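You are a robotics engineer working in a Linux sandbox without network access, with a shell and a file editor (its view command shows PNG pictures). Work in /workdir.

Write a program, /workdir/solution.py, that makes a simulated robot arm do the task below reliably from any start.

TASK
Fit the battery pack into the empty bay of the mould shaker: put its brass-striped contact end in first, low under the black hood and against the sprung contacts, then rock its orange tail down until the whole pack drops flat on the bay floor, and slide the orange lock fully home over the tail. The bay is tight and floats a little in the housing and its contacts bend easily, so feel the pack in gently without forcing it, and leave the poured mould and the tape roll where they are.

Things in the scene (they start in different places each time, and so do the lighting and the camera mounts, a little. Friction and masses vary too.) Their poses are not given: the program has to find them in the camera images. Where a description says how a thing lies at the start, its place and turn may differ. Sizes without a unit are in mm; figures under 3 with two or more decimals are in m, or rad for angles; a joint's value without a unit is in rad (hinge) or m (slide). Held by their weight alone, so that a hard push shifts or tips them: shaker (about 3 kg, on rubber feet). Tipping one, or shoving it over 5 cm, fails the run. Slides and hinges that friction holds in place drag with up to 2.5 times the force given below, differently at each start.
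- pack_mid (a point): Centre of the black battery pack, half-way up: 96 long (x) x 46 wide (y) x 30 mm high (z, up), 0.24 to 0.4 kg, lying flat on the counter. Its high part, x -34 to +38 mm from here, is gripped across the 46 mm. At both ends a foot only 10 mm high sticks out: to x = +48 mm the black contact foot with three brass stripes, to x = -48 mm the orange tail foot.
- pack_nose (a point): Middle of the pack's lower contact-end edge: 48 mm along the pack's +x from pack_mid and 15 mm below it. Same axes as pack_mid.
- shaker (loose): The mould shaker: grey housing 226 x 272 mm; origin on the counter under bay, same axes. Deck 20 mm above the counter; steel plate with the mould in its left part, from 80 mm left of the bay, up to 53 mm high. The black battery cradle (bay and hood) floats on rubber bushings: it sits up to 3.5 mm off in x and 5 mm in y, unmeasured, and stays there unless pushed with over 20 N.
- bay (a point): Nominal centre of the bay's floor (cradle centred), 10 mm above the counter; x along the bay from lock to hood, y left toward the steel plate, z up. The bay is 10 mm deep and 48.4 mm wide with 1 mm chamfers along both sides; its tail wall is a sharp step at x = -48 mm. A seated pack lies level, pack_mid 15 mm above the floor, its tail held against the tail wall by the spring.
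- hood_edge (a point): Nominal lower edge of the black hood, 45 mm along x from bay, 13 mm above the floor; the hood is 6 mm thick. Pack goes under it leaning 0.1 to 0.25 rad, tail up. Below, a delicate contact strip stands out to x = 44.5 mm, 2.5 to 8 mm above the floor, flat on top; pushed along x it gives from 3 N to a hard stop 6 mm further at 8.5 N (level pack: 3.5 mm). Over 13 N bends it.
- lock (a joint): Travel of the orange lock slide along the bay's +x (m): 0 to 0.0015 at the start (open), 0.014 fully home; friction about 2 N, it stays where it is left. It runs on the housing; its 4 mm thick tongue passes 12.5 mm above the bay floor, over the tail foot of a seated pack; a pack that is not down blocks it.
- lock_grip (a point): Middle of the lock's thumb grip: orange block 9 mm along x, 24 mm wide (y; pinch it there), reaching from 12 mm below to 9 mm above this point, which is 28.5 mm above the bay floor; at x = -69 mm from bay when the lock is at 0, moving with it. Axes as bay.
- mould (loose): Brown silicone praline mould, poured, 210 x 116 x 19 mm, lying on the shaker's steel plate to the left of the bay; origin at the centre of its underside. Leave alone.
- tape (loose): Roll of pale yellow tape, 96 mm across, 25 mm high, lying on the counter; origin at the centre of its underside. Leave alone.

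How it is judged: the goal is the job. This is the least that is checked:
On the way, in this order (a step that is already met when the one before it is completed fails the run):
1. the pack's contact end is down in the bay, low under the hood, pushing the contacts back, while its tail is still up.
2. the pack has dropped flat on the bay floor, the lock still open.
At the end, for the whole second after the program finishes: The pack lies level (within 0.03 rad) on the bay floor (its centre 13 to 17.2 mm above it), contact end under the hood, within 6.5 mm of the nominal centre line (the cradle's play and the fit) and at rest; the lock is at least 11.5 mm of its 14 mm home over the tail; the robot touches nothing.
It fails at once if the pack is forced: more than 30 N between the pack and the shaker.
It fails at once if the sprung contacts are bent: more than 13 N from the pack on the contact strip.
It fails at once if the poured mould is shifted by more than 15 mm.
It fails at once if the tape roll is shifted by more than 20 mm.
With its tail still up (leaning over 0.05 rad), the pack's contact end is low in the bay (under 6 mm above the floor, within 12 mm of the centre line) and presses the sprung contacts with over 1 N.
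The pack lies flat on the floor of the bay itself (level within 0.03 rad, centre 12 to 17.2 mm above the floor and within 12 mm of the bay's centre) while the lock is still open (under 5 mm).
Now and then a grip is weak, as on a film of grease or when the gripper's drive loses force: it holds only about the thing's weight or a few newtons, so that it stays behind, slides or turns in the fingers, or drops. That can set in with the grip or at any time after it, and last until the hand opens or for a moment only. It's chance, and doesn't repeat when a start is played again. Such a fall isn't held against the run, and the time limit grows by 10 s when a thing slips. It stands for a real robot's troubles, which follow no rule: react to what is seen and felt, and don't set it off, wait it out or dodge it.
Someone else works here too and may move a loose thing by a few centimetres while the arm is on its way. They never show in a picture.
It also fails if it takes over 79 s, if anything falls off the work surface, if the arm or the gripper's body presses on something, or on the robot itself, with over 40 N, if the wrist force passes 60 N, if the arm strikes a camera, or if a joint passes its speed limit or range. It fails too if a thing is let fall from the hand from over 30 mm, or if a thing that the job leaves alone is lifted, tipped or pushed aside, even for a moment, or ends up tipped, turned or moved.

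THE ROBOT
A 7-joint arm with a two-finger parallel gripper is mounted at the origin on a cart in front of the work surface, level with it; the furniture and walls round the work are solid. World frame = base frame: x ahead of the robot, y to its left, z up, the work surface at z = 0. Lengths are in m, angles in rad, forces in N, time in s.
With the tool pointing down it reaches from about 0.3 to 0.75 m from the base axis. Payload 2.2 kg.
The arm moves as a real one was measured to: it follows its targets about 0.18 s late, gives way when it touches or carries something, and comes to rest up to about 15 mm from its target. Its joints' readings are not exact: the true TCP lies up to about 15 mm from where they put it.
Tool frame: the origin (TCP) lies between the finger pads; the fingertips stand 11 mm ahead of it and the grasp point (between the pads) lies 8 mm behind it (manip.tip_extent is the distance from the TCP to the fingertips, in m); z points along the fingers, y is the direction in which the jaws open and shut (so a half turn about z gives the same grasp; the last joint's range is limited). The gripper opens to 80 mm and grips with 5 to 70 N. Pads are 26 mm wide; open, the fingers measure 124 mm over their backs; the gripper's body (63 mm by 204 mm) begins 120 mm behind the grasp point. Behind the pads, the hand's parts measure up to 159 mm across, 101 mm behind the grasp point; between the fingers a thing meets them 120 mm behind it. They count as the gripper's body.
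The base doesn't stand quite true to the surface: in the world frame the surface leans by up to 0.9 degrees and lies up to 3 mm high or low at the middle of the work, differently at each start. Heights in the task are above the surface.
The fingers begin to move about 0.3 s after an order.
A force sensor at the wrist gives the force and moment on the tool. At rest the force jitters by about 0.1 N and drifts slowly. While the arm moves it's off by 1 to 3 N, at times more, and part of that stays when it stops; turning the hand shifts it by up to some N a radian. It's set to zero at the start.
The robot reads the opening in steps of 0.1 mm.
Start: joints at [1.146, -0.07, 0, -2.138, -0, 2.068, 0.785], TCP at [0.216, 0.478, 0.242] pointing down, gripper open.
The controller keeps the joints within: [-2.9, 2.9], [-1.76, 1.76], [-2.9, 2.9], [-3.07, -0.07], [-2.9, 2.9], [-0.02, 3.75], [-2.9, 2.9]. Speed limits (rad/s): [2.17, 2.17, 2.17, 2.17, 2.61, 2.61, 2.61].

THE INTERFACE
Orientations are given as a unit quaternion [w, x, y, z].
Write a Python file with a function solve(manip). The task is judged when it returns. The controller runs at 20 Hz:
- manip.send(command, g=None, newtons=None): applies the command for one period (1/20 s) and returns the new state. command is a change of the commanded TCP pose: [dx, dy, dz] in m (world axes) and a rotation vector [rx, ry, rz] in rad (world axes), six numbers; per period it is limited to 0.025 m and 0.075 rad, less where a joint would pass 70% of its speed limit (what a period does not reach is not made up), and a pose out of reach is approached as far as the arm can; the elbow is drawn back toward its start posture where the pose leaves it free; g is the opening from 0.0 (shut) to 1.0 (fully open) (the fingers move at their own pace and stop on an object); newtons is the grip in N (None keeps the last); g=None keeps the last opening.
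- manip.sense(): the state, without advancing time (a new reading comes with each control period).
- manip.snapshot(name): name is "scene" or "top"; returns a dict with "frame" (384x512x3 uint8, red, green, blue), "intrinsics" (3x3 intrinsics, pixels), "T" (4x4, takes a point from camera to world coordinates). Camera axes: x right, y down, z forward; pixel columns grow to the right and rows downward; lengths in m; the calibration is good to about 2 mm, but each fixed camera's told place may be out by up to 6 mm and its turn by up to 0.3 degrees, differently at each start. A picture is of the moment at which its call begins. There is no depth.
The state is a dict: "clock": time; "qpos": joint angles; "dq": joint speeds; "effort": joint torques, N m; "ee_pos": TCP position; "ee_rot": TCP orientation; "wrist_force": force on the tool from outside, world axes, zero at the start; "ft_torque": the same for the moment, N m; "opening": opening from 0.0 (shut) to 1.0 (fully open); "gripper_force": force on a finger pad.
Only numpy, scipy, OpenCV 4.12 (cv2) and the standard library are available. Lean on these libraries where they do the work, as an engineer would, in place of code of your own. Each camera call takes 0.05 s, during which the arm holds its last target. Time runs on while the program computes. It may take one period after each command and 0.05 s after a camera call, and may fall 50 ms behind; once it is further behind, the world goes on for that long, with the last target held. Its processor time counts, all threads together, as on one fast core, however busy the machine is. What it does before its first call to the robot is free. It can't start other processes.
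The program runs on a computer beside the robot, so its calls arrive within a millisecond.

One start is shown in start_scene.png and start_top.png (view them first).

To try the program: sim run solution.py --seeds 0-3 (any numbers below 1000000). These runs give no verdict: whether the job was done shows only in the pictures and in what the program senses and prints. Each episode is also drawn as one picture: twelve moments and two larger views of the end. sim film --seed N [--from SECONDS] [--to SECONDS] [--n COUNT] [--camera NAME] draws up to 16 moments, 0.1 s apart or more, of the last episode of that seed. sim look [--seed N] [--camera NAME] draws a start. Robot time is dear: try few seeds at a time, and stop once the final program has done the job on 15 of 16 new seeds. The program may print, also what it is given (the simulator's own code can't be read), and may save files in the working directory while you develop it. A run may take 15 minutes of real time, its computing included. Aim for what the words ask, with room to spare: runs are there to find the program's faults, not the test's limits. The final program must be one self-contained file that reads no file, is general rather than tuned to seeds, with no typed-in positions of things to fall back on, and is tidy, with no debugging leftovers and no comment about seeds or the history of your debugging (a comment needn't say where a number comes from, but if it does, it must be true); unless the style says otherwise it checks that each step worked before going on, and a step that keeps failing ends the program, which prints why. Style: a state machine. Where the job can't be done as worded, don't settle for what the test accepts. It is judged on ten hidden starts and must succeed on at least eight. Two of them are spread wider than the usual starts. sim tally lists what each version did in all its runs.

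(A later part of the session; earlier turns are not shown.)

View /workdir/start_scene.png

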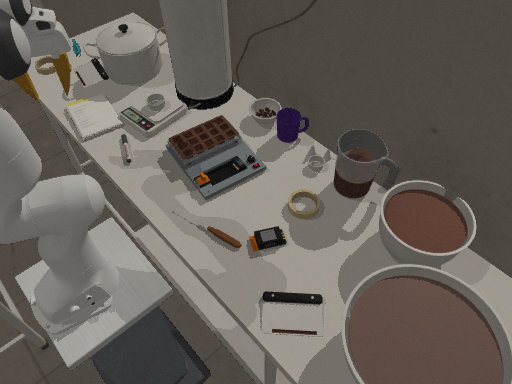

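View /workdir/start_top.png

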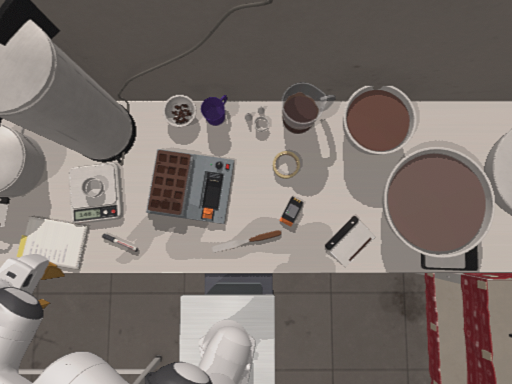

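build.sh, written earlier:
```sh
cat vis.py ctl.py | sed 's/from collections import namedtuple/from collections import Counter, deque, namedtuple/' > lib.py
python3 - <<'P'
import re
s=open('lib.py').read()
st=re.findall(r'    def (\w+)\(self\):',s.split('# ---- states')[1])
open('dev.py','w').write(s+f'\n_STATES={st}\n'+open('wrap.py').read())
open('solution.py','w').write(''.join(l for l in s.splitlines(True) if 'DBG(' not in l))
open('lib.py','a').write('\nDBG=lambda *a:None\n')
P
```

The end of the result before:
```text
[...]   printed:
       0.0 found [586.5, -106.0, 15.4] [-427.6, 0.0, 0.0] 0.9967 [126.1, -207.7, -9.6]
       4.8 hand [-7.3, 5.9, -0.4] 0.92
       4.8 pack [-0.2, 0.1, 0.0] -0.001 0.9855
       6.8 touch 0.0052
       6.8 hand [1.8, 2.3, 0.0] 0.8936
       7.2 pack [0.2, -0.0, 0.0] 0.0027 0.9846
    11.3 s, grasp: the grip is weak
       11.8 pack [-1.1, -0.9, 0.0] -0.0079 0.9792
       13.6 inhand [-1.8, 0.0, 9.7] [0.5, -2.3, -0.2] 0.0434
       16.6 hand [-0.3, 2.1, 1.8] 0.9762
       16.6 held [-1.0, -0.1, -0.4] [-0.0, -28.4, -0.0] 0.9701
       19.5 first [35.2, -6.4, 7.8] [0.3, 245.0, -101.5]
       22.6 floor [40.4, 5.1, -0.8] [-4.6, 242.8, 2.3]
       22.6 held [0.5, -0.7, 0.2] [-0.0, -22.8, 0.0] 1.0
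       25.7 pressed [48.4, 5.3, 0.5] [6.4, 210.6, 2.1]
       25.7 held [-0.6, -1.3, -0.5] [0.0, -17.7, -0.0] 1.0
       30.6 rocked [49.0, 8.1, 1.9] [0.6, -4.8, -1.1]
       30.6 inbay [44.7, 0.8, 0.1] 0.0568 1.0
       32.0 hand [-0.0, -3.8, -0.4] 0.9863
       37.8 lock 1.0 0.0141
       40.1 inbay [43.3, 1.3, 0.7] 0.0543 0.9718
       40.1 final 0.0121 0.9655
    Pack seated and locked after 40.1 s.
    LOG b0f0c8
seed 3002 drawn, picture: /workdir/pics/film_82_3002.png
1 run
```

```bash
cd /workdir && echo '{}' > fault.json && cat build.sh && cat ctl.py
```

```bash
cd /workdir && cat vis.py; sim tally
```

```text
cat vis.py ctl.py | sed 's/from collections import namedtuple/from collections import Counter, deque, namedtuple/' > lib.py
python3 - <<'P'
import re
s=open('lib.py').read()
st=re.findall(r'    def (\w+)\(self\):',s.split('# ---- states')[1])
open('dev.py','w').write(s+f'\n_STATES={st}\n'+open('wrap.py').read())
open('solution.py','w').write(''.join(l for l in s.splitlines(True) if 'DBG(' not in l))
open('lib.py','a').write('\nDBG=lambda *a:None\n')
P


ON_A_LEVEL = np.array([0.01, 0.01, 0, 0, 0, 0.1])  # spread of a thing that can only slide and turn


def best(fits):
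    return max(fits, key=lambda found: found.support)


def fit_shaker(view, marks, guess, others):
    """Heading from all edges, place from `marks` alone: shadows blur the housing's outline."""
    whole = fit([(view, marks + HOUSING, others)], guess, ON_A_LEVEL)
    place = fit([(view, marks, [*others, (HOUSING, whole.pose)])], whole.pose, mm(3, 3, 0, 0, 0, 0), (1.5, 1.5))
    return Fit(place.pose, whole.support)


def cradle_offset(top, bay):
    """Sideways offset of the floating cradle: the darkest band of its width across the well."""
    def brightness(offset):
        band = np.stack(np.meshgrid(np.linspace(-45, 35, 40), np.linspace(-26.5, 26.5, 54), [10]), -1) * MM
        u, v = top.project(bay.at(band.reshape(-1, 3) + [0, offset, 0])).T
        return map_coordinates(top.light, [v, u], order=1).mean()

    return min(np.linspace(-5, 5, 41) * MM, key=brightness)


# ---------------------------------------------------------------- arm

DT = 0.05
MAX_OPENING = 80 * MM
MAX_TRIM = np.repeat([0.025, 0.12], 3)
X, Y, Z = range(3)


class Setback(Exception):
    """A step did not work; names the state that recovers from it."""

    def __init__(self, reason, state="let_go"):
        super().__init__(reason)
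        self.state = state


def between(a, b):
    """Shift and rotation vector from pose a to pose b, in world axes."""
    return np.append(b.p - a.p, (b.r * a.r.inv()).as_rotvec())


def nudged(pose, step):
    return Pose(pose.p + step[:3], Rotation.from_rotvec(step[3:]) * pose.r)


def ease(share):
    share = ramp(share, 0, 1)
    return share * share * (3 - 2 * share)


def periods(seconds):
    return range(round(seconds / DT))


class Arm:
    """Position and force control on top of the soft, sticky arm.

    Poses are in the cameras' frame: `offset` is what has to be added to the
    TCP position that the robot reports. `trim` is what the command needs on
    top of the goal to overcome friction and load.
    """

    def __init__(self, manip):
        self.manip = manip
        self.state = manip.sense()
        self.offset, self.zero = np.zeros(3), np.zeros(3)
        self.command = self.goal = self.expected = self.hand
        self.trim, self.error = np.zeros(6), np.zeros(6)
        self.forces = deque([np.zeros(3)] * 8, maxlen=8)
        self.jaws = (1.0, 20.0)
        self.watch = None  # check to run after every period

    @property
    def hand(self):
        return Pose(self.state["ee_pos"] + self.offset,
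                    Rotation.from_quat(np.roll(self.state["ee_rot"], -1)))

    @property
    def gap(self):
        return self.state["opening"] * MAX_OPENING

    def force(self, frame=Pose(), count=2, ago=0):
        """Mean force that the hand puts on its surroundings, along the frame's axes."""
        readings = np.array(self.forces)[::-1][ago:ago + count]
        return frame.r.inv().apply(self.zero - readings.mean(0))

    def tare(self):
        self.zero = np.array(self.forces)[-5:].mean(0)

    def recalibrate(self, shift):
        """The hand has turned out to be `shift` away from where it was taken to be."""
        self.offset = self.offset + shift
        self.command, self.goal, self.expected = (
            pose.shifted(shift) for pose in (self.command, self.goal, self.expected))

    def send(self, command):
        delta = between(self.command, command)
        delta /= max(1, np.linalg.norm(delta[:3]) / 0.025, np.linalg.norm(delta[3:]) / 0.075)
        self.command = nudged(self.command, delta)
        self.state = self.manip.send(delta, *self.jaws)
        self.forces.append(np.array(self.state["wrist_force"]))
        if self.watch:
            self.watch()

    def step(self, goal, soft=np.zeros((3, 3))):
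        """One period toward `goal`; `soft` projects onto directions left to force control."""
        self.expected = nudged(self.expected, 0.27 * between(self.expected, self.goal))
        lag = np.linalg.norm(between(self.expected, self.goal)[:3])
        error = between(self.hand, self.expected)
        change = 0.45 * (error - self.error) + 0.17 * error / (1 + (lag / 0.01) ** 2)
        change[:3] -= soft @ change[:3]
        self.goal, self.error = goal, error
        self.trim = np.clip(self.trim + change, -MAX_TRIM, MAX_TRIM)
        self.send(nudged(goal, self.trim))

    def relax(self, seconds=0.0):
        """Stay where the hand is and let any push die away."""
        hand = self.hand
        push, fading = between(hand, self.command), periods(seconds)
        self.goal = self.expected = hand
        self.trim, self.error = np.zeros(6), np.zeros(6)
        for k in fading:
            self.send(nudged(hand, push * (1 - (k + 1) / len(fading))))

    def hold(self, seconds, until=lambda: False):
        for _ in periods(seconds):
            if until():
                break
            self.step(self.goal)

    def settle(self, within):
        def there():
            miss = between(self.hand, self.goal)
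            return np.linalg.norm(miss[:3]) < within and np.linalg.norm(miss[3:]) < 10 * within

        self.hold(0.2)
        self.hold(1.2, there)

    def set_jaws(self, gap, newtons=20.0):
        self.jaws = (gap / MAX_OPENING, newtons)

    def open(self, gap):
        self.set_jaws(gap)
        self.hold(1.5, lambda: self.gap > gap - 3 * MM)

    def close(self, newtons):
        self.set_jaws(0, newtons)
        self.hold(1.2, lambda: self.state["gripper_force"] > 0.8 * newtons)
        self.hold(0.2)

    def move(self, goal, speed=0.25, via=None, limit=15.0):
        """Smooth move, bent toward `via`; stops if the force changes by `limit`."""
        start, whole = self.goal, between(self.goal, goal)
        bend = np.zeros(3) if via is None else 2 * via - start.p - goal.p
        length = np.linalg.norm(whole[:3]) + 0.3 * np.linalg.norm(bend)
        tilt, twist = np.linalg.norm(whole[3:5]), abs(whole[5])
        steps = periods(max(length / speed, 4 * np.sqrt(length), tilt / 0.25, twist / 0.6, 0.2))
        before = self.force(count=3)
        for k in steps:
            s = ease((k + 1) / len(steps))
            self.step(nudged(start, s * whole).shifted(s * (1 - s) * bend))
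            if np.linalg.norm(self.force(count=3) - before) > limit:
                raise Setback("the hand ran into something")

    def feel(self, frame, pushes, speed=0.015, pivot=Pose(), attitude=None):
        """One period of pushing with {axis: newtons} along the frame's axes, holding the other axes.

        With an attitude, the hand also turns about `pivot` (a pose in the tool
        frame) so that the pivot takes that attitude in the frame.
        """
        axes, force = frame.r.as_matrix(), self.force(frame)
        rise = force - self.force(frame, ago=1)
        goal = self.goal * pivot
        for axis, newtons in pushes.items():
            advance = np.clip(0.006 * (newtons - force[axis]), -speed, speed) * DT
            goal = goal.shifted(axes[:, axis] * (advance - 0.0005 * rise[axis]))
        if attitude is not None:
            goal = Pose(goal.p, frame.r * attitude)
        soft = axes[:, list(pushes)]
        self.step(goal * pivot.inv(), soft @ soft.T)

    def touch(self, frame, axis, newtons, travel, speed=0.022, also=()):
        """Advance along an axis until stopped with `newtons`; False if nothing is met within `travel`."""
        sign = np.sign(newtons)
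        direction, start = sign * frame.r.as_matrix()[:, axis], self.hand.p
        gone = [0.0] * 3
        for _ in periods(travel / speed + 3):
            self.feel(frame, {axis: newtons + 1.5 * sign, **dict(also)}, speed)
            gone.append((self.hand.p - start) @ direction)
            if self.force(frame, 3)[axis] / newtons > 1 and gone[-1] - gone[-4] < 1.5 * speed * DT:
                return True
            if gone[-1] > travel:
                break
        return False


# ---------------------------------------------------------------- the job

FLIP = turn(roll=np.pi)
NOSE = Pose(mm(48, 0, -15))  # in the pack's frame
OPEN_GAP, HOLDING_GAP = 61 * MM, 34 * MM  # jaws narrower than the second cannot be holding the pack
GRIP_DEPTH, SHALLOW_DEPTH = 16 * MM, 7 * MM  # fingertips below the pack's top
GRIP_FORCE = 50.0
PACK_WEIGHT = 3.1  # N, middle of its range
LANDING = mm(35, -6, 0)  # nose in the cradle: short of the hood, its left corner well inside the bay
LANDING_LEAN, LANDING_ROLL = 0.245, -0.1
ENTRY_LEAN = 0.21
PUSH = 9.0  # N: the contacts are fully back at 8.5 N and bend at 13 N
ALL_ROUND = np.arange(-np.pi, np.pi, 0.12)
WORK_CENTRE, WORK_RADIUS = np.array([0.5, 0, 0]), 0.5  # searched: all that the arm reaches ahead
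PALM_LIMIT = 0.695  # the lowered palm stays this side of the tall things along the back of the counter
MAX_SETBACKS = 4


class Job:
    """State machine: each state is a method that returns the name of the next, or raises Setback."""

    def __init__(self, manip):
        self.manip, self.arm = manip, Arm(manip)
        self.tips = Pose((0, 0, manip.tip_extent), FLIP)  # in the tool frame, z up
        self.home = self.arm.hand
        self.scene_correction, self.eye = np.zeros(3), None
        self.bay = self.cradle_y = None
        self.pack = None  # where it last lay
        self.held = None  # the pack in the tool frame
        self.lock_travel = 0.0
        self.push = PUSH
        self.setbacks = Counter()

    def run(self):
        state = "find_shaker"
        while state != "done":
            try:
                state = getattr(self, state)()
            except Setback as setback:
                print(f"{self.arm.state['clock']:.1f} s, {state}: {setback}")
                self.setbacks[state] += 1
                if self.setbacks[state] >= MAX_SETBACKS:
                    print(f"Giving up: step '{state}' keeps failing.")
                    self.arm.watch = None
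                    self.arm.relax(0.4)
                    return
                state = setback.state
        print(f"Pack seated and locked after {self.arm.state['clock']:.1f} s.")

    # ---- where things are

    @property
    def cradle(self):
        return self.bay * Pose((0, self.cradle_y, 0))

    @property
    def lock(self):
        return self.bay * Pose((self.lock_travel, 0, 0))

    @property
    def nose(self):
        """The held pack's nose in the cradle's frame."""
        return self.cradle.inv() * self.arm.hand * self.held * NOSE

    def nose_in_bay(self, pack):
        nose = self.cradle.inv() * pack * NOSE
        yaw, _, roll = nose.angles()
        return bool(np.all(np.abs(nose.p - mm(40, 0, 0)) < mm(16, 5, 5)) and abs(yaw) < 0.08 and abs(roll) < 0.12)

    def seated(self, pack, lean):
        return self.nose_in_bay(pack) and abs((self.bay.inv() * pack).angles()[1]) < lean

    def hand_for_nose(self, place, attitude):
        return self.cradle * Pose(place, attitude) * (self.held * NOSE).inv()

    def over_pack(self, height, yaw=0.0, lean=0.0):
        """Hand pose with the fingertips `height` above the middle of the pack's top."""
        return self.pack * Pose((2 * MM, 0, 15 * MM + height), turn(yaw, lean)) * self.tips.inv()

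    def crowded_side(self):
        """Side of the lying pack (+1 left, -1 right, 0 neither) where a finger would land on the deck."""
        for side in (1, -1):
            corners = self.bay.inv().at(self.pack.at(mm([-14, 38 * side, -1], [18, 38 * side, -1])))
            if np.all((corners > mm(-100, -64, -50)) & (corners < mm(129, 212, 9.5)), axis=1).any():
                return side
        return 0

    def yaw_for_view(self):
        """Turn from the pack's heading that shows the scene camera the fingertips past the palm."""
        away = -self.pack.inv().at(self.eye)
        return np.arctan2(away[Y], away[X]) - 0.55

    # ---- looking

    def look(self, camera="scene"):
        return View(self.manip.snapshot(camera), self.scene_correction * (camera == "scene"))

    def hand_body(self):
        return gripper(self.arm.gap), self.arm.hand

    def shaker_bodies(self):
        return [(LOCK, self.lock), (WALLS, self.cradle)]

    def sight_hand(self, view, others, spread, radius=0.0):
        """Correct the arm's offset by where the fingers are seen; False if they are not."""
        parts, hand = self.hand_body()
        guesses = [hand]
        if radius:
            seen = view.search(parts, hand, radius).p - hand.p
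            ray = (hand.p - view.origin) / np.linalg.norm(hand.p - view.origin)
            guesses.append(hand.shifted(seen - ray * (seen @ ray)))
        found = best(fit([(view, parts, others)], guess, np.append(spread, [0, 0, 0])) for guess in guesses)
        DBG('hand', found.pose.p - hand.p, found.support)
        if found.support > 0.5:
            self.arm.recalibrate(found.pose.p - hand.p)
        return found.support > 0.5

    def track_shaker(self, view, others):
        """Follow the shaker if it has been moved; True if it has."""
        marks = WELL + HOOD + LOCK + SWITCH
        found = fit_shaker(view, marks, self.bay, others)
        if found.support < 0.7:
            guess = view.search(marks, self.bay, 0.08, np.arange(-0.4, 0.41, 0.08), others)
            found = best([found, fit_shaker(view, marks, guess, others)])
        change = between(self.bay, found.pose)
        DBG('shaker', change[:3], change[5], found.support)
        if found.support < 0.4:
            raise Setback("the shaker is not to be seen")
        moved = np.linalg.norm(change[:3]) > 3 * MM or abs(change[5]) > 0.02
        if moved:
            self.bay = found.pose
        return moved

    def track_pack(self, view):
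        """Follow the lying pack if it has been moved; returns how far it went."""
        sights = [(view, PACK, [self.hand_body(), *self.shaker_bodies()])]
        found = fit(sights, self.pack, ON_A_LEVEL, (2, 1.5))
        if found.support < 0.75:
            guess = view.search(PACK, self.pack, 0.08, np.arange(-0.6, 0.61, 0.12),
                                [self.hand_body(), (LOCK, self.lock)])
            found = best([found, fit(sights, guess, ON_A_LEVEL)])
        DBG('pack', found.pose.p - self.pack.p, between(self.pack, found.pose)[5], found.support)
        if found.support < 0.55:
            raise Setback("the pack is not where it was")
        distance = np.linalg.norm(found.pose.p - self.pack.p)
        self.pack = found.pose
        return distance

    def sight_held_pack(self, view, play=MM):
< truncated lines 361-420 >
...ise Setback("the shaker was not found", "find_shaker")
        self.scene_correction = above.pose.p - aside.pose.p
        self.bay = nudged(above.pose, between(above.pose, aside.pose) * [0, 0, 0, 0, 0, 0.5])
        self.cradle_y = cradle_offset(top, self.bay)
        DBG('bay', self.bay.p, self.bay.angles()[0], self.cradle_y, above.support, aside.support)
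        return "find_pack"

    def find_pack(self):
        """Locate the pack in both cameras: flat on the counter or, after a slip, any way on the shaker."""
        top, scene = self.look("top"), self.look()
        self.track_shaker(scene, [])
        guess = top.search(PACK, Pose(WORK_CENTRE + mm(0, 0, 15)), WORK_RADIUS, ALL_ROUND,
                           [(LOCK, self.lock), (SWITCH, self.bay)])
        sights = [(view, PACK, self.shaker_bodies()) for view in (top, scene)]
        guess = fit(sights[:1], guess, ON_A_LEVEL).pose
        found = fit(sights, guess, [0.01, 0.01, 0.005, 0, 0, 0.1])
        if found.support < 0.85 or found.pose.p[Z] > 22 * MM:
            guesses = [Pose(top.on_plane(top.project(guess.p), height), guess.r * turn(pitch=pitch))
                       for height, pitch in ((0.022, 0), (0.033, 0), (0.033, 0.2), (0.045, 0), (0.045, 0.2))]
            found = best([found] + [fit(sights, guess, [0.01, 0.01, 0.01, 0.2, 0.2, 0.1], (3, 3, 2, 1.5, 1.5))
                                    for guess in guesses])
        DBG('found', found.pose.p, found.pose.angles(), found.support, (self.cradle.inv() * found.pose * NOSE).p)
        if found.support < 0.65:
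            raise Setback("the pack was not found the right way up", "find_pack")
        self.pack, self.eye = found.pose, scene.origin
        return "approach"

    def approach(self):
        """Hover over the pack with shut fingers and see where fingers and pack are now."""
        arm = self.arm
        arm.set_jaws(0)
        for _ in range(3):
            goal = self.over_pack(40 * MM, self.yaw_for_view())
            arm.move(goal, 0.32, via=np.append(goal.p[:2], max(arm.hand.p[Z], goal.p[Z])))
            arm.hold(0.35)
            view = self.look()
            if not self.sight_hand(view, [], mm(6, 6, 6), radius=0.035):
                raise Setback("the fingers are not to be seen")
            if self.track_pack(view) < 8 * MM:
                return "touch_pack"
        raise Setback("the pack does not stay put")

    def touch_pack(self):
        """Touch the pack's top, which settles the hand's true height; press it home if it is in the bay."""
        arm, seated = self.arm, self.seated(self.pack, 0.07)
        far_back = self.over_pack(0).at(PALM[0].corners)[:, X].max() > PALM_LIMIT
        lean = -0.2 if far_back else 0.0
        arm.move(self.over_pack(28 * MM, self.yaw_for_view(), lean), limit=8)
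        arm.hold(0.2)
        arm.tare()
        if not arm.touch(self.pack, Z, -8.0 if seated else -2.8, 50 * MM, 0.025):
            raise Setback("no pack under the fingers")
        height = (self.pack.inv() * arm.hand * self.tips).p[Z] - (15 + 13 * abs(lean)) * MM
        DBG('touch', height)
        arm.recalibrate(self.pack.r.apply([0, 0, -height]))
        view = self.look()
        self.sight_hand(view, [(PACK, self.pack)], mm(6, 6, 0))
        DBG('offset', arm.offset)
        arm.relax()
        arm.move(arm.goal.shifted(self.pack.r.apply(mm(0, 0, 6))))
        if self.track_pack(view) > 8 * MM:
            raise Setback("the pack has moved", "approach")
        if seated:
            return "pinch_lock"
        if far_back:
            raise Setback("the pack lies too far back to be gripped as it is", "square_up")
        arm.set_jaws(OPEN_GAP)
        arm.move(self.over_pack(6 * MM))
        return "grasp"

    def square_up(self):
        """With the hand leaning toward the robot, turn a far pack straight and draw it within the limit."""
        arm, yaw = self.arm, self.pack.angles()[0]
        skew, lean = -np.clip(yaw, -0.45, 0.45), -0.3
        arm.set_jaws(MAX_OPENING)
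        arm.move(self.over_pack(10 * MM, skew, lean), limit=8)
        arm.open(MAX_OPENING)
        arm.move(self.over_pack(-14 * MM, skew, lean), 0.025, limit=8)
        arm.close(30)
        if arm.gap < HOLDING_GAP:
            raise Setback("the fingers did not close on the pack")
        self.pack = Pose(np.minimum(self.pack.p, [PALM_LIMIT - 45 * MM, np.inf, np.inf]))
        arm.move(self.over_pack(-13 * MM, 0, lean), 0.04)
        arm.settle(2 * MM)
        arm.open(OPEN_GAP)
        arm.move(self.over_pack(40 * MM, 0, lean))
        return "approach"

    def grasp(self):
        arm, crowded = self.arm, self.crowded_side()
        arm.open(OPEN_GAP)
        arm.move(self.over_pack(-(SHALLOW_DEPTH if crowded else GRIP_DEPTH)), 0.015 if crowded else 0.025, limit=8)
        arm.settle(1.2 * MM)
        arm.tare()
        arm.close(GRIP_FORCE)
        if not HOLDING_GAP < arm.gap < 49 * MM:
            raise Setback("the fingers did not close on the pack")
        if arm.state["gripper_force"] < 0.5 * GRIP_FORCE:
            raise Setback("the grip is weak", "regrip")
        if crowded:
            return "draw_clear"
        # The pads centre the pack and square it up, but leave its lean as it is.
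        held = arm.hand.inv() * self.pack
        self.held = Pose(held.p * [1, 0, 1], FLIP * turn(pitch=(FLIP * held.r).as_euler("ZYX")[1]))
        DBG('inhand', held.p, (FLIP * held.r).as_rotvec(), arm.gap)
        arm.zero[Z] -= PACK_WEIGHT
        return "raise_tail" if self.nose_in_bay(self.pack) else "lift"

    def draw_clear(self):
        """Held by its top edge, draw the pack away from the shaker to make room for a full grip."""
        away = self.pack.r.apply(mm(0, -25 * self.crowded_side(), 0))
        self.arm.move(self.arm.goal.shifted(away + mm(0, 0, 2)), 0.04)
        self.arm.settle(2 * MM)
        self.pack = self.pack.shifted(away)
        return "regrip"

    def regrip(self):
        self.arm.open(OPEN_GAP)
        self.arm.relax()
        if self.track_pack(self.look()) > 5 * MM:
            self.arm.move(self.arm.goal.shifted(self.pack.r.apply(mm(0, 0, 25))))
            raise Setback("the pack is not between the fingers as it should be", "approach")
        return "grasp"

    def lift(self):
        arm = self.arm
        arm.watch = self.watch_grip
        beyond_mould = self.bay.inv().at(self.pack.p)[Y] > 50 * MM
        arm.move(arm.goal.shifted(mm(0, 0, 80 if beyond_mould else 50)), limit=18)
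        arm.watch = self.watch_carrying
        return "carry"

    def carry(self):
        """Bring the pack over the bay, leaning and rolled, and see how it lines up."""
        arm, attitude = self.arm, turn(0, LANDING_LEAN, LANDING_ROLL)
        misses = self.setbacks["land"]
        landing = LANDING + mm((0, -4, 4)[misses % 3], -2 * misses, 0)
        for _ in range(3):
            arm.move(self.hand_for_nose(landing + mm(0, 0, 48), attitude), 0.2)
            arm.hold(0.35)
            view = self.look()
            if not self.track_shaker(view, [self.hand_body(), (PACK, arm.hand * self.held)]):
                break
        else:
            raise Setback("the shaker does not stay put", "put_back")
        self.sight_hand(view, [(PACK, arm.hand * self.held)], mm(3, 3, 3))
        found = self.sight_held_pack(view)
        held = arm.hand.inv() * found.pose
        slip = between(self.held, held)
        if found.support < 0.6 or np.linalg.norm(slip[:3]) > 9 * MM or np.linalg.norm(slip[3:]) > 0.25:
            raise Setback("the pack has shifted in the fingers", "put_back")
        self.held = held if np.linalg.norm(slip[3:]) > 0.045 else Pose(held.p, self.held.r)
        arm.move(self.hand_for_nose(landing + mm(0, 0, 25), attitude), limit=10)
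        arm.settle(2 * MM)
        arm.hold(0.2)
        arm.tare()
        return "land"

    def land(self):
        """Dip the nose's left corner into the bay, slide it to the left wall and let the nose drop in."""
        arm, bay, pivot = self.arm, self.cradle, self.held * NOSE
        if not arm.touch(bay, Z, -2.5, 35 * MM):
            raise Setback("nothing under the pack")
        arm.watch = self.watch_fitting
        first_height = self.nose.p[Z]
        DBG('first', self.nose.p, self.nose.angles())
        at_wall = arm.touch(bay, Y, 3.2, 18 * MM, 0.012, also={Z: -3.0})
        DBG('wall', self.nose.p, self.nose.angles())
        if at_wall:
            for k in periods(1.0):
                arm.feel(bay, {Y: 1.0, Z: -3.0}, pivot=pivot,
                         attitude=turn(0, LANDING_LEAN, LANDING_ROLL * (1 - ease(k * DT / 0.75))))
        DBG('floor', self.nose.p, self.nose.angles())
        self.confirm_hold()
        height = self.nose.p[Z]
        if not at_wall or height > 7 * MM or (height > 4.5 * MM and first_height - height < 4 * MM):
            raise Setback("the nose did not drop into the bay", "lift_off")
        arm.recalibrate(np.array([0, 0, -height]))
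        return "press"

    def lift_off(self):
        arm = self.arm
        arm.watch = self.watch_carrying
        arm.relax(0.3)
        arm.move(arm.goal.shifted(self.bay.r.apply(mm(-2, 0, 25))))
        return "carry"

    def raise_tail(self):
        """With the nose already in the bay, lean the pack up again and ease off the contacts."""
        arm, bay, pivot = self.arm, self.cradle, self.held * NOSE
        arm.watch = self.watch_fitting
        start = self.nose.angles()
        for k in periods(2.5):
            attitude = start + ease(k * DT / 2.0) * (np.array([0, ENTRY_LEAN, 0]) - start)
            arm.feel(bay, {X: 2.0, Y: 0, Z: -2.0}, 0.02, pivot, turn(*attitude))
        self.confirm_hold()
        return "press"

    def press(self):
        """Slide the nose under the hood until the contacts are pushed right back."""
        arm, bay = self.arm, self.cradle
        lean = self.nose.angles()[1]
        for k in periods(8):
            self.push_nose(self.push + 0.7, lean + (ENTRY_LEAN - lean) * ease(k * DT))
            if arm.force(bay, 4)[X] > self.push:
                break
        else:
            raise Setback("the contacts were not felt")
        DBG('pressed', self.nose.p, self.nose.angles())
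        self.confirm_hold()
        if self.nose.p[X] < 41 * MM:
            raise Setback("the nose is stuck short of the contacts", "lift_off")
        return "rock"

    def rock(self):
        """Lower the tail about the nose, slowing whenever the push strays from what it should be."""
        arm, bay = self.arm, self.cradle
        lean, rate, floor = ENTRY_LEAN, 0.0, self.nose.p[Z]
        # The push surges as the joints break loose, so it starts out lower.
        for _ in periods(1.0):
            self.push_nose(self.push - 2.5, lean)
            if arm.force(bay, 3)[X] < self.push - 1.2:
                break
        for _ in periods(12):
            force = arm.force(bay, 3)
            stray = max(abs(force[X] - self.push + 0.5), 0.5 * (-force[Z] - 3.5))
            rate = min(rate + 0.04 * DT, 0.08 * np.clip(2 - stray / 0.9, 0.05, 1))
            lean = max(lean - rate * DT, -0.012)
            self.push_nose(self.push - np.interp(ENTRY_LEAN - lean, [0.02, 0.04], [1.8, 0.5]), lean)
            if self.nose.angles()[1] < -0.003 or self.nose.p[Z] > floor + 4 * MM:
                break
        DBG('rocked', self.nose.p, self.nose.angles())
        if self.nose.angles()[1] > 0.025 or self.nose.p[Z] > floor + 3.5 * MM:
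            self.confirm_hold()
            self.push = min(self.push + 0.7, PUSH + 1.4)
            raise Setback("the tail caught on the way down", "raise_tail")
        found = self.sight_pack_in_bay(self.look())
        if found.support < 0.55 or not self.seated(found.pose, 0.1):
            raise Setback("the pack has not followed the fingers down")
        self.pack = found.pose
        return "release"

    def release(self):
        arm = self.arm
        arm.watch = self.held = None
        arm.relax(0.9)
        arm.open(OPEN_GAP)
        arm.relax()
        self.sight_hand(self.look(), [(PACK, self.pack), *self.shaker_bodies()], mm(3, 3, 1))
        return "pinch_lock"

    def pinch_lock(self):
        arm = self.arm
        arm.open(OPEN_GAP)
        goal = self.lock * Pose(mm(-71, 0, 23)) * self.tips.inv()
        arm.move(goal, 0.1, via=np.append(goal.p[:2], max(arm.hand.p[Z], goal.p[Z] + 10 * MM)), limit=10)
        arm.set_jaws(36 * MM)
        arm.settle(1.5 * MM)
        arm.hold(1.0, lambda: arm.gap < 38 * MM)
        arm.tare()
        arm.close(25)
        DBG('lockgap', arm.gap)
        if not 14 * MM < arm.gap < 28 * MM:
            raise Setback("the fingers did not close on the lock's grip", "inspect")
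        return "slide_lock"

    def slide_lock(self):
        arm, start = self.arm, self.arm.hand.p
        stopped = arm.touch(self.bay, X, 8.0, 18 * MM - self.lock_travel, 0.015, also={Y: 0, Z: 0})
        travel = self.lock_travel + self.bay.r.inv().apply(arm.hand.p - start)[X]
        DBG('lock', stopped, travel)
        arm.relax(0.4)
        if stopped and travel < 10 * MM:
            arm.touch(self.bay, X, -7.0, travel + 2 * MM, 0.015, also={Y: 0, Z: 0})
            self.lock_travel = 0.0
            raise Setback("the pack blocks the lock")
        return "inspect"

    def inspect(self):
        """Draw the hand back and see that the pack lies flat and the lock is home."""
        arm = self.arm
        arm.open(44 * MM)
        arm.move(arm.goal.shifted(mm(0, 0, 70)))
        arm.hold(0.3)
        view, hand = self.look(), self.hand_body()
        others = [hand, (PACK, self.pack), (WALLS, self.cradle)]
        lock = best([fit([(view, LOCK, others)], self.bay * Pose((x, 0, 0)), [0.005, 0.001, 0, 0, 0, 0], (2, 1.5))
                     for x in mm(0, 7, 14)])
        self.lock_travel = self.bay.inv().at(lock.pose.p)[X]
        pack = self.sight_pack_in_bay(view)
        DBG('final', self.lock_travel, lock.support)
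        if self.lock_travel < 11 * MM:
            raise Setback("the lock is not home", "pinch_lock")
        if pack.support < 0.5 or not self.seated(pack.pose, 0.13):
            raise Setback("the pack is not seen under the lock", "inspect")
        return "done"

    def put_back(self):
        """Return the pack to above where it was picked up."""
        self.arm.move(self.over_pack(45 * MM), 0.2)
        return "let_go"

    def let_go(self):
        """Set down whatever is in the hand and clear the cameras' view for a fresh look."""
        arm = self.arm
        arm.watch = None
        arm.relax(0.4)
        if self.held is not None and arm.gap > HOLDING_GAP:
            arm.touch(Pose(), Z, -2.5, 90 * MM, 0.03)
            arm.relax(0.2)
        self.held = None
        if arm.gap > 10 * MM:
            arm.open(OPEN_GAP)
        arm.move(arm.goal.shifted(arm.hand.r.apply(mm(0, 0, -50))))
        arm.move(self.home, 0.32, via=np.append(arm.hand.p[:2], self.home.p[Z]))
        return "find_pack"


def solve(manip):
    Job(manip).run()
```

```text
"""Fit the battery pack into the mould shaker's bay and slide the lock home.

Shaker, pack and fingers are located by fitting simple shape models to image
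edges. The fit itself is done by feel: the nose is dipped into the bay and slid
to its side wall, pressed against the contacts with a set force, and the tail
is rocked down about it. `Job` is the state machine.
"""
import itertools
from collections import namedtuple

import cv2
import numpy as np
from scipy.ndimage import map_coordinates
from scipy.optimize import least_squares
from scipy.spatial import ConvexHull
from scipy.spatial.transform import Rotation

cv2.setNumThreads(1)
MM = 1e-3


# ---------------------------------------------------------------- geometry

def mm(*values):
    return np.array(values, float) * MM


def ramp(value, low, high):
    return np.clip((value - low) / (high - low), 0, 1)


def turn(yaw=0.0, pitch=0.0, roll=0.0):
    return Rotation.from_euler("ZYX", [yaw, pitch, roll])


class Pose:
    """Rigid transform; a * b is b, given in the frame a, seen from outside."""

    def __init__(self, p=(0, 0, 0), r=turn()):
        self.p, self.r = np.array(p, float), r

    def __mul__(self, other):
        return Pose(self.at(other.p), self.r * other.r)

    def at(self, points):
        return self.p + points @ self.r.as_matrix().T

    def inv(self):
        return Pose(-self.r.inv().apply(self.p), self.r.inv())

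    def shifted(self, offset):
        return Pose(self.p + offset, self.r)

    def angles(self):
        """Yaw, pitch (positive: +x end down) and roll."""
        return self.r.as_euler("ZYX")


# ---------------------------------------------------------------- shape models

# Where two paints meet, the later one in this list decides what the edge looks like.
BACKGROUND, GREY, LABEL, BLACK, RED, AMBER, ORANGE, UNKNOWN = range(8)
DARK, WARM, YELLOW = range(3)
CHANNEL = np.array([DARK, DARK, DARK, DARK, WARM, YELLOW, WARM, DARK])


class Part:
    """Convex six-sided solid of one paint, with points along its edges."""

    def __init__(self, paint, corners):
        self.paint, self.corners = paint, corners
        planes = ConvexHull(corners).equations
        self.planes = planes[np.unique(planes.round(6) + 0.0, axis=0, return_index=True)[1]]
        points, along = [], []
        for i, bit in itertools.product(range(8), (1, 2, 4)):
            edge = corners[i | bit] - corners[i]
            count = min(int(np.linalg.norm(edge) / (3 * MM)), 30)
            for k in range(count):
                points.append(corners[i] + edge * (k + 1) / (count + 1))
                along.append(edge / np.linalg.norm(edge))
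        self.points, self.along = np.array(points), np.array(along)


def box(paint, x, y, z):
    return Part(paint, np.array(list(itertools.product(x, y, z))) * MM)


# The pack as it appears: its outline lies a little inside the nominal sizes.
PACK = [box(BLACK, (-34, 37), (-22.7, 22.7), (-15, 14.3)),
        box(BLACK, (37, 47), (-22.7, 22.7), (-15, -5.7)),
        box(ORANGE, (-48, -34), (-22.5, 22.5), (-13.8, -5.5)),
        box(LABEL, (-19.5, 21), (-16.6, 16.6), (14.3, 14.4)),
        box(UNKNOWN, (40, 48.2), (-17, 17), (-13, -4.8))]
# Shaker parts are in the bay's frame.
SWITCH = [box(RED, (93.5, 107.5), (-47.5, -37.5), (13, 16.3))]
HOUSING = [box(GREY, (-98.5, 127.5), (-62, 210), (-7, 10)),
           box(UNKNOWN, (-92, 122), (80, 204), (10, 43))]
WELL = [box(BLACK, (-59.5, 72), (-32, 32), (10, 10.1))]
CRADLE = [box(BLACK, (-52, 68), (-27, 27), (2, 10.1))]
HOOD = [box(UNKNOWN, (45, 70), (-30, 30), (10, 19))]
LOCK = [box(ORANGE, (-86.5, -52), (-16, 16), (14.5, 16.5)),
        box(ORANGE, (-72.8, -63.8), (-12, 12), (16.5, 37.5))]
WALLS = [box(BLACK, (-59.5, 72), (-32, 32), (-2, 0)),
         box(BLACK, (-59.5, 72), (-32, -24.2), (0, 10)),
         box(BLACK, (-59.5, 72), (24.2, 32), (0, 10)),
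         box(BLACK, (-59.5, -48), (-32, 32), (0, 10)),
         box(BLACK, (45, 72), (-27, 27), (0, 19))]
PALM = [box(UNKNOWN, (-32, 32), (-102, 102), (-230, -124))]


def gripper(gap):
    """The hand in the tool frame: two wedge-shaped fingers, `gap` apart, below the palm."""
    half = gap / MM / 2
    sections = ((11, 4.0), (-70, 36.0))  # (z, thickness)
    fingers = [Part(AMBER, mm(*[(x, side * (half + back * thickness), z)
                                for x in (-14.5, 14.5) for back in (0, 1) for z, thickness in sections]))
               for side in (-1, 1)]
    return fingers + [box(UNKNOWN, (-17, 17), (-half - 38, half + 38), (-124, -66))] + PALM


# ---------------------------------------------------------------- vision

Fit = namedtuple("Fit", "pose support")


class View:
    """One picture with its camera. A body is a pair (parts, pose)."""

    def __init__(self, shot, correction):
        self.K = np.asarray(shot["intrinsics"], float)
        T = np.asarray(shot["T"], float)
        self.R, self.origin = T[:3, :3], T[:3, 3] + correction
        r, g, b = cv2.split(np.asarray(shot["frame"], np.float32))
        self.light = (r + g + b) / 3
        self.channels = np.array([-self.light, r - 1.3 * b, g - 1.3 * b])
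        level = np.percentile(self.light, 85)
        # Saturation holds up in shadow, the plain colour difference under glare.
        warmth = np.maximum(ramp((r - b) / (r + b + 20), 0.25, 0.4) * ramp(r / level, 0.4, 0.8),
                            ramp((r - b) / level, 0.3, 0.6))
        self.likeness = np.array([ramp(np.log(level / (np.maximum(r, g) + 1)), 0.15, 1.4),
                                  warmth * ramp((r - g) / level, 0.08, 0.25),
                                  ramp((g - b) / (g + b + 10), 0.13, 0.21)], np.float32)

    def project(self, points):
        q = (points - self.origin) @ self.R @ self.K.T
        return q[..., :2] / q[..., 2:]

    def rays(self, pixels):
        return np.insert(pixels, 2, 1, axis=-1) @ np.linalg.inv(self.K).T @ self.R.T

    def on_plane(self, pixel, height):
        ray = self.rays(np.asarray(pixel, float))
        return self.origin + ray * (height - self.origin[2]) / ray[2]

    def cast(self, pixels, bodies):
        """Paint and depth of the nearest part at each pixel."""
        rays = self.rays(pixels.reshape(-1, 2))
        paint, depth = np.full(len(rays), BACKGROUND), np.full(len(rays), np.inf)
        for parts, pose in bodies:
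            local = pose.inv()
            eye, directions = local.at(self.origin), local.r.as_matrix() @ rays.T
            for part in parts:
                slope = part.planes[:, :3] @ directions + 1e-12
                t = -(part.planes @ np.append(eye, 1))[:, None] / slope
                enter = np.where(slope < 0, t, -np.inf).max(0)
                hit = (enter < np.where(slope > 0, t, np.inf).min(0)) & (enter < depth)
                paint[hit], depth[hit] = part.paint, enter[hit]
        return paint.reshape(pixels.shape[:-1]), depth.reshape(pixels.shape[:-1])

    def search(self, parts, guess, radius, yaws=(0.0,), hidden_by=()):
        """Coarse pose within `radius` of the guess, by sliding drawn templates over the picture."""
        centre = self.project(guess.p)
        per_metre = self.K[0, 0] / ((guess.p - self.origin) @ self.R[:, 2])
        size = max(np.linalg.norm(p.corners, axis=1).max() for p in parts)
        half, reach = int(size * per_metre) + 3, int(radius * per_metre) + 1
        span = np.arange(-half - reach, half + reach + 1)
        window = np.stack(np.meshgrid(span, span), -1) + centre.round()
        images = [cv2.remap(image, window.astype(np.float32), None, cv2.INTER_NEAREST)
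                  for image in self.likeness]
        if hidden_by:
            hidden = self.cast(window, hidden_by)[0] != BACKGROUND
            images[WARM][hidden] = 0
        top = (-np.inf, guess)
        for yaw in yaws:
            pose = Pose(guess.p, turn(yaw) * guess.r)
            paint = self.cast(window[reach:-reach, reach:-reach], [(parts, pose)])[0]
            score = 1
            for channel, paints in ((DARK, [BLACK]), (WARM, [ORANGE, RED]), (YELLOW, [AMBER])):
                inside = np.isin(paint, paints).astype(np.float32)
                if inside.any():
                    rim = (cv2.dilate(inside, np.ones((7, 7))) - inside) * (paint != UNKNOWN)
                    kernel = inside / inside.sum() - 0.7 * rim / rim.sum()
                    score = score * np.maximum(cv2.matchTemplate(images[channel], kernel, cv2.TM_CCORR), 0)
            _, peak, _, corner = cv2.minMaxLoc(score)
            if peak > top[0]:
                place = self.on_plane(centre + corner - reach, guess.p[2])
                top = (peak, Pose(place, pose.r))
        return top[1]

    def edges(self, parts, pose, others, reach):
        """Match the model's visible paint boundaries to edges within `reach` pixels.

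        Returns the matched model points, their image normals, the image
        positions found and the number of points that should have been seen.
        """
        local = np.vstack([p.points for p in parts if p.paint != UNKNOWN])
        along = np.vstack([p.along for p in parts if p.paint != UNKNOWN])
        points = pose.at(local)
        pixels = self.project(points)
        tangent = self.project(pose.at(local + MM * along)) - pixels
        normal = tangent[:, ::-1] * [1, -1] / (np.linalg.norm(tangent, axis=1)[:, None] + 1e-9)
        steps = np.array([-1.5, -0.002, 0.002, 1.5])[:, None, None]
        paint, depth = self.cast(pixels + steps * normal, [(parts, pose), *others])
        visible = depth[1:3].min(0) > (points - self.origin) @ self.R[:, 2] - 2 * MM
        strong, weak = paint.max(0), paint.min(0)
        keep = (visible & (paint[0] == paint[1]) & (paint[2] == paint[3]) & (strong != weak)
                & (strong != UNKNOWN) & (weak < RED))
        normal[paint[1] > paint[2]] *= -1
        local, pixels, normal, channel = local[keep], pixels[keep], normal[keep], CHANNEL[strong[keep]]

        offsets = np.arange(-reach - 1.5, reach + 1.51, 0.25)
        u, v = np.moveaxis(pixels[:, None] + offsets[:, None] * normal[:, None], -1, 0)
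        profile = map_coordinates(self.channels, [channel[:, None] + 0 * u, v, u], order=1)
        light = map_coordinates(self.light, [v, u], order=1)
        contrast = (profile[:, 9:-3] - profile[:, 3:-9]) / (light[:, 6:-6] + 25)
        peak = (contrast * np.exp(-0.5 * (offsets[6:-6] / reach) ** 2)).argmax(1)
        rows = np.arange(len(peak))
        step = profile[rows[:, None], peak[:, None] + np.arange(1, 12)]
        rise = step[:, -1] - step[:, 0]
        found = (contrast[rows, peak] > 0.08) & (rise > 6)
        filled = np.clip((step - step[:, :1]) / np.maximum(rise, 1)[:, None], 0, 1).mean(1)
        shift = offsets[peak + 6] + (0.5 - filled) * 2.75
        return local[found], normal[found], (pixels + shift[:, None] * normal)[found], len(local)


def fit(sights, guess, spread, reaches=(3, 2, 1.5, 1.5), pivot=Pose()):
    """Refine a pose on image edges.

    sights: (view, parts, other bodies) for each picture used.
    spread: how far the guess may be out along and about the axes of `pivot`, a pose
    in the body's frame (0: held fixed).
    The support is the share of the expected edge points that were found in place.
    """
    def moved(x):
        return before * Pose(x[:3] * spread[:3], Rotation.from_rotvec(x[3:] * spread[3:])) * after

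    def misses(x):
        pose = moved(x)
        return np.concatenate([((view.project(pose.at(local)) - seen) * normal).sum(1)
                               for (view, _, _), (local, normal, seen, _) in zip(sights, matches)])

    def residuals(x):
        miss = misses(x) / 0.6
        return np.append(np.sign(miss) * np.sqrt(np.log1p(miss ** 2)), x)

    before, after = guess * pivot, pivot.inv()
    spread, x = np.asarray(spread, float), np.zeros(6)
    for reach in reaches:
        matches = [view.edges(parts, moved(x), others, reach) for view, parts, others in sights]
        x = least_squares(residuals, x, max_nfev=8, ftol=1e-3).x
    return Fit(moved(x), np.sum(np.abs(misses(x)) < 0.7) / max(sum(m[3] for m in matches), 20))
versions 1-1: 37 runs
version 2, probe.py: 1 runs, on seeds 0; peak wrist force 12 N, highest fall 0 mm, largest shift of a thing to be left alone 0 mm
version 3, dev.py: 1 runs, on seeds 1; peak wrist force 15 N, highest fall 0 mm, largest shift of a thing to be left alone 0 mm
version 4, dev.py: 3 runs, on seeds 2-4; peak wrist force 12 N, highest fall 0 mm, largest shift of a thing to be left alone 0 mm
version 5, dev.py: 4 runs, on seeds 4-7; peak wrist force 11 N, highest fall 0 mm, largest shift of a thing to be left alone 0 mm
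version 6, dev.py: 4 runs, on seeds 8-11; peak wrist force 12 N, highest fall 40 mm, largest shift of a thing to be left alone 0 mm
version 7, dev.py: 4 runs, on seeds 8-11; peak wrist force 10 N, highest fall 29 mm, largest shift of a thing to be left alone 0 mm
version 8, dev.py: 6 runs, on seeds 102,106,114,116,119,123; peak wrist force 9 N, highest fall 0 mm, largest shift of a thing to be left alone 0 mm
version 9, dev.py: 1 runs, on seeds 123; peak wrist force 10 N, highest fall 0 mm, largest shift of a thing to be left alone 0 mm
version 10, solution.py: 8 runs, on seeds 2000-2007; peak wrist force 10 N, highest fall 0 mm, largest shift of a thing to be left alone 0 mm
version 11, solution.py: 9 runs, on seeds 2006,3000-3007; peak wrist force 42 N, highest fall 0 mm, largest shift of a thing to be left alone 0 mm
version 12, dev.py: 3 runs, on seeds 119,3002,3005; peak wrist force 14 N, highest fall 0 mm, largest shift of a thing to be left alone 0 mm
version 13, dev.py: 2 runs, on seeds 3002,3005; peak wrist force 9 N, highest fall 0 mm, largest shift of a thing to be left alone 0 mm
The program as it stands hasn't run.
```

```bash
cd /workdir && sed -n 355,425p ctl.py; sed -i 's/PALM_LIMIT - 45 \* MM/PALM_LIMIT - 65 * MM/' ctl.py && sh build.sh && sim run dev.py --seeds 3005,119 2>&1 | tail -90
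```

```text
        spread = [0.005, play, 0.005, 0, 0.1, 0]
        found = fit(sights, pack, spread)
        if found.support < 0.8:
            found = best([found] + [fit(sights, pack * Pose(mm(0, 0, -4), turn(pitch=pitch)), spread)
                                    for pitch in (-0.25, 0, 0.25)])
        DBG('held', (pack.inv() * found.pose).p, (pack.inv() * found.pose).angles(), found.support)
        return found

    def sight_pack_in_bay(self, view):
        """Fit of the pack with its nose on the bay floor, which shows how high its tail is."""
        sights = [(view, PACK, [self.hand_body(), *self.shaker_bodies()])]
        found = best(fit(sights, self.cradle * Pose(mm(48, 0, 0), turn(pitch=lean)) * NOSE.inv(),
                         [0.004, 0.001, 0.0005, 0, 0.05, 0], pivot=NOSE) for lean in (0, 0.1, 0.2))
        DBG('inbay', (self.cradle.inv() * found.pose * NOSE).p, found.pose.angles()[1], found.support)
        return found

    def confirm_hold(self):
        """Make sure by sight that the pack has not shifted in the fingers."""
        found = self.sight_held_pack(self.look(), play=3 * MM)
        slip = between(self.arm.hand * self.held, found.pose)
        if found.support < 0.55 or np.linalg.norm(slip[:3]) > 7 * MM or np.linalg.norm(slip[3:]) > 0.07:
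            raise Setback("the pack has shifted in the fingers")

    # ---- period by period, while the pack is held

    def watch_carrying(self):
        if self.arm.gap < HOLDING_GAP:
            raise Setback("the pack slipped out of the fingers")

    def watch_grip(self):
        self.watch_carrying()
        if self.arm.state["gripper_force"] < 0.5 * GRIP_FORCE:
            raise Setback("the grip has gone weak")

    def watch_fitting(self):
        self.watch_grip()
        if self.nose.p[X] > 60 * MM or self.nose.p[Z] < -8 * MM:
            raise Setback("the fingers are sliding over the pack")

    def push_nose(self, newtons, lean):
        """One period of pushing the nose along the bay floor, which the contacts try to lift it from."""
        arm, bay = self.arm, self.cradle
        down = 2.0 + max(arm.force(bay, 4)[X], 0) * np.tan(lean)
        arm.feel(bay, {X: newtons, Y: 0, Z: -down}, 0.018, self.held * NOSE, turn(pitch=lean))

    # ---- states

    def find_shaker(self):
        """Locate the shaker in both cameras and make them agree on it."""
        top, scene = self.look("top"), self.look()
        guess = top.search(CRADLE + LOCK + SWITCH, Pose(WORK_CENTRE + mm(0, 0, 10)), WORK_RADIUS, ALL_ROUND)
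        guess = fit([(top, CRADLE + LOCK + SWITCH + HOUSING, [])], guess, ON_A_LEVEL).pose
        above = fit_shaker(top, LOCK + SWITCH, guess, [(CRADLE, guess)])
        guess = scene.search(WELL + LOCK + SWITCH, above.pose, 0.03)
        aside = fit_shaker(scene, WELL + HOOD + LOCK + SWITCH, guess, [])
        if min(above.support, aside.support) < 0.45:
            raise Setback("the shaker was not found", "find_shaker")
        self.scene_correction = above.pose.p - aside.pose.p
        self.bay = nudged(above.pose, between(above.pose, aside.pose) * [0, 0, 0, 0, 0, 0.5])
        self.cradle_y = cradle_offset(top, self.bay)
        DBG('bay', self.bay.p, self.bay.angles()[0], self.cradle_y, above.support, aside.support)
        return "find_pack"

    def find_pack(self):
        """Locate the pack in both cameras: flat on the counter or, after a slip, any way on the shaker."""
        top, scene = self.look("top"), self.look()
        self.track_shaker(scene, [])
        guess = top.search(PACK, Pose(WORK_CENTRE + mm(0, 0, 15)), WORK_RADIUS, ALL_ROUND,
                           [(LOCK, self.lock), (SWITCH, self.bay)])
        sights = [(view, PACK, self.shaker_bodies()) for view in (top, scene)]
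        guess = fit(sights[:1], guess, ON_A_LEVEL).pose
seed 3005: ran (50.98 s, 0.38 s of it while the program computed)
  peaks (forces smoothed over 0.04 s; joint_speed as a share of its limit): {'wrist_N': 8.95, 'joint_speed': 0.32}; upsets: ['pack was moved 35 mm at 3.0 s']
  printed:
       0.0 bay [497.3, 110.6, 10.0] 0.0935 -0.0037 0.8958 0.9158
       0.0 shaker [-0.0, 0.0, 0.0] -0.0034 0.896
       0.0 found [643.7, -201.9, 13.3] [542.0, 0.0, 0.0] 0.9299 [159.9, -300.2, -11.7]
       4.9 hand [-7.5, -1.7, -5.6] 0.9388
       4.9 pack [33.1, 3.1, 0.0] -0.0026 0.9915
       6.3 hand [-0.6, 0.7, 0.1] 0.96
       6.3 pack [0.1, 0.0, 0.0] 0.0024 0.9868
       8.9 touch 0.002
       8.9 hand [0.3, -2.4, 0.0] 0.9091
       8.9 offset [-7.8, -3.4, -7.5]
       9.3 pack [0.3, -0.2, 0.0] 0.0021 0.9832
    9.3 s, touch_pack: the pack lies too far back to be gripped as it is
       16.6 hand [0.0, 2.6, 1.7] 0.9388
       16.6 pack [0.5, 1.8, 0.0] 0.1183 0.9477
       18.7 touch 0.0025
       18.7 hand [1.4, 0.6, -0.0] 0.9565
       18.7 offset [-6.4, -0.2, -8.3]
       19.1 pack [0.2, 0.0, 0.0] 0.0001 0.9609
       22.6 inhand [-2.6, -0.3, 10.0] [0.6, 1.5, 1.1] 0.0434
       26.2 shaker [-0.3, -1.0, 0.0] -0.0015 0.8361
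       26.2 hand [0.8, -0.1, 1.0] 0.977
       26.2 held [-0.8, -0.1, -0.8] [0.0, -5.4, -0.0] 0.9697
       29.1 first [35.5, -6.8, 8.4] [-1.3, 245.2, -103.8]
       30.7 wall [34.1, 3.3, 2.7] [-2.2, 246.5, -102.3]
       31.7 floor [39.7, 3.4, 0.2] [-4.0, 241.0, 2.4]
       31.7 held [0.5, -0.7, 0.4] [0.0, 0.7, 0.0] 1.0
       34.7 pressed [48.2, 3.4, 0.5] [4.3, 209.2, 2.6]
       34.7 held [-0.2, -0.8, 0.0] [0.0, 5.8, 0.0] 1.0
       40.0 rocked [48.8, 6.6, 1.8] [0.2, -6.5, -1.2]
       40.0 inbay [45.7, 0.6, 0.1] 0.0561 1.0
       41.5 hand [0.4, -3.5, -0.3] 0.9747
       44.1 lockgap 0.0212
       47.2 lock 1.0 0.0133
       49.5 inbay [44.6, 1.2, 0.2] 0.0396 1.0
       49.5 final 0.0127 0.9667
    Pack seated and locked after 49.5 s.
    LOG a64fb6
seed 119: ran (51.7 s, 0.45 s of it while the program computed)
  peaks (forces smoothed over 0.04 s; joint_speed as a share of its limit): {'wrist_N': 9.26, 'joint_speed': 0.3}; upsets: ['pack was moved 27 mm at 3.2 s']
  printed:
       0.0 bay [488.3, 62.2, 10.0] -0.1268 0.0043 0.9514 0.9417
       0.0 shaker [0.0, 0.0, 0.0] -0.0006 0.9417
       0.0 found [648.3, -194.5, 13.5] [514.3, 0.0, 0.0] 0.9809 [229.6, -209.9, -11.5]
       5.0 hand [-5.3, 8.0, 1.1] 0.9592
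       5.0 pack [-27.1, -5.9, -0.0] -0.0008 1.0
       6.2 hand [-0.2, 0.0, 0.1] 0.9592
       6.2 pack [0.1, -0.1, 0.0] -0.0006 0.9867
       8.6 touch 0.0066
       8.6 hand [2.9, 0.2, 0.6] 0.9773
       8.6 offset [-2.7, 8.3, -5.0]
       8.9 pack [1.0, -0.5, 0.0] -0.0064 1.0
    8.9 s, touch_pack: the pack lies too far back to be gripped as it is
       15.3 hand [-0.1, 2.1, 1.3] 0.9796
       15.3 pack [2.9, 1.2, 0.0] 0.1173 0.9671
       17.4 touch 0.0028
       17.4 hand [0.8, 0.4, 0.0] 0.9333
       17.4 offset [-2.0, 10.8, -6.5]
       17.7 pack [0.1, -0.0, 0.0] 0.0025 0.9764
    21.2 s, grasp: the grip is weak
       21.8 pack [0.1, 0.5, 0.0] -0.0213 0.9913
       23.0 inhand [-2.7, -0.4, 10.0] [1.0, 1.5, -0.8] 0.0421
       26.4 shaker [-0.1, -0.3, 0.0] -0.0004 0.8883
       26.4 hand [-0.1, 2.4, 2.0] 1.0
       26.4 held [-0.2, -0.2, -1.6] [0.0, -10.6, -0.0] 1.0
       29.4 first [35.4, -5.7, 5.2] [-0.1, 245.6, -100.4]
       31.2 wall [34.2, 4.3, -0.5] [0.9, 245.9, -101.0]
       32.2 floor [40.9, 4.2, -4.0] [-4.2, 244.2, 3.2]
       32.2 held [0.4, -0.5, 0.2] [0.0, -37.4, 0.0] 1.0
       35.7 pressed [50.8, 4.3, 2.4] [1.2, 213.3, 0.5]
       35.7 held [-1.1, -2.0, -2.3] [-0.0, 2.4, -0.0] 0.9697
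       40.5 rocked [51.3, 7.5, 3.5] [0.5, -6.0, -1.2]
       40.5 inbay [47.7, 0.4, 0.1] 0.0384 0.9762
       42.0 hand [-1.3, -5.0, -0.5] 0.9865
       44.6 lockgap 0.0192
       47.9 lock 1.0 0.0148
       50.2 inbay [46.3, 0.6, 0.1] 0.0214 1.0
       50.2 final 0.0134 1.0
    Pack seated and locked after 50.2 s.
    LOG 0baf24
seed 119 drawn, picture: /workdir/pics/film_85_119.png
seed 3005 drawn, picture: /workdir/pics/film_85_3005.png
2 run
```

```bash
cd /workdir && grep -n -iE "dbg|seed" solution.py; awk 'length>120' solution.py; python3 -m pyflakes solution.py 2>/dev/null; md5sum solution.py; sim run solution.py --seeds 4000-4007 2>&1 | tail -70
```

```text
9f13e1db787de0bceefd68229d6e827d  solution.py
seed 4000: ran (40.8 s, 0.45 s of it while the program computed)
  peaks (forces smoothed over 0.04 s; joint_speed as a share of its limit): {'wrist_N': 9.08, 'joint_speed': 0.29}; upsets: ['pack was moved 28 mm at 3.3 s']
  printed:
    Pack seated and locked after 39.5 s.
seed 4001: ran (40.78 s, 0.48 s of it while the program computed)
  peaks (forces smoothed over 0.04 s; joint_speed as a share of its limit): {'wrist_N': 9.61, 'joint_speed': 0.35}
  printed:
    Pack seated and locked after 39.4 s.
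seed 4002: ran (39.16 s, 0.46 s of it while the program computed)
  peaks (forces smoothed over 0.04 s; joint_speed as a share of its limit): {'wrist_N': 9.33, 'joint_speed': 0.34}; upsets: ['pack was moved 17 mm at 2.9 s']
  printed:
    Pack seated and locked after 37.8 s.
seed 4003: ran (41.41 s, 0.46 s of it while the program computed)
  peaks (forces smoothed over 0.04 s; joint_speed as a share of its limit): {'wrist_N': 9.01, 'joint_speed': 0.39}
  printed:
    Pack seated and locked after 40.1 s.
seed 4004: ran (40.73 s, 0.33 s of it while the program computed)
  peaks (forces smoothed over 0.04 s; joint_speed as a share of its limit): {'wrist_N': 8.97, 'joint_speed': 0.36}; upsets: ['pack was moved 32 mm at 2.9 s']
  printed:
    Pack seated and locked after 39.4 s.
seed 4005: ran (53.95 s, 0.7 s of it while the program computed)
  peaks (forces smoothed over 0.04 s; joint_speed as a share of its limit): {'wrist_N': 9.22, 'joint_speed': 0.26}
  printed:
    11.2 s, lift: the pack slipped out of the fingers
    Pack seated and locked after 52.6 s.
seed 4006: ran (38.36 s, 0.41 s of it while the program computed)
  peaks (forces smoothed over 0.04 s; joint_speed as a share of its limit): {'wrist_N': 9.29, 'joint_speed': 0.39}
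  printed:
    Pack seated and locked after 37.0 s.
seed 4007: ran (62.33 s, 0.43 s of it while the program computed)
  peaks (forces smoothed over 0.04 s; joint_speed as a share of its limit): {'wrist_N': 12.72, 'joint_speed': 0.35}; upsets: ['pack was moved 26 mm at 3.0 s']
  printed:
    30.0 s, rock: the tail caught on the way down
    40.1 s, rock: the tail caught on the way down
    50.3 s, rock: the tail caught on the way down
    60.6 s, rock: the tail caught on the way down
    Giving up: step 'rock' keeps failing.
seed 4000 drawn, picture: /workdir/pics/film_93_4000.png
seed 4001 drawn, picture: /workdir/pics/film_93_4001.png
seed 4002 drawn, picture: /workdir/pics/film_93_4002.png
seed 4003 drawn, picture: /workdir/pics/film_93_4003.png
seed 4004 drawn, picture: /workdir/pics/film_93_4004.png
seed 4005 drawn, picture: /workdir/pics/film_93_4005.png
seed 4006 drawn, picture: /workdir/pics/film_93_4006.png
seed 4007 drawn, picture: /workdir/pics/film_93_4007.png
8 run
```

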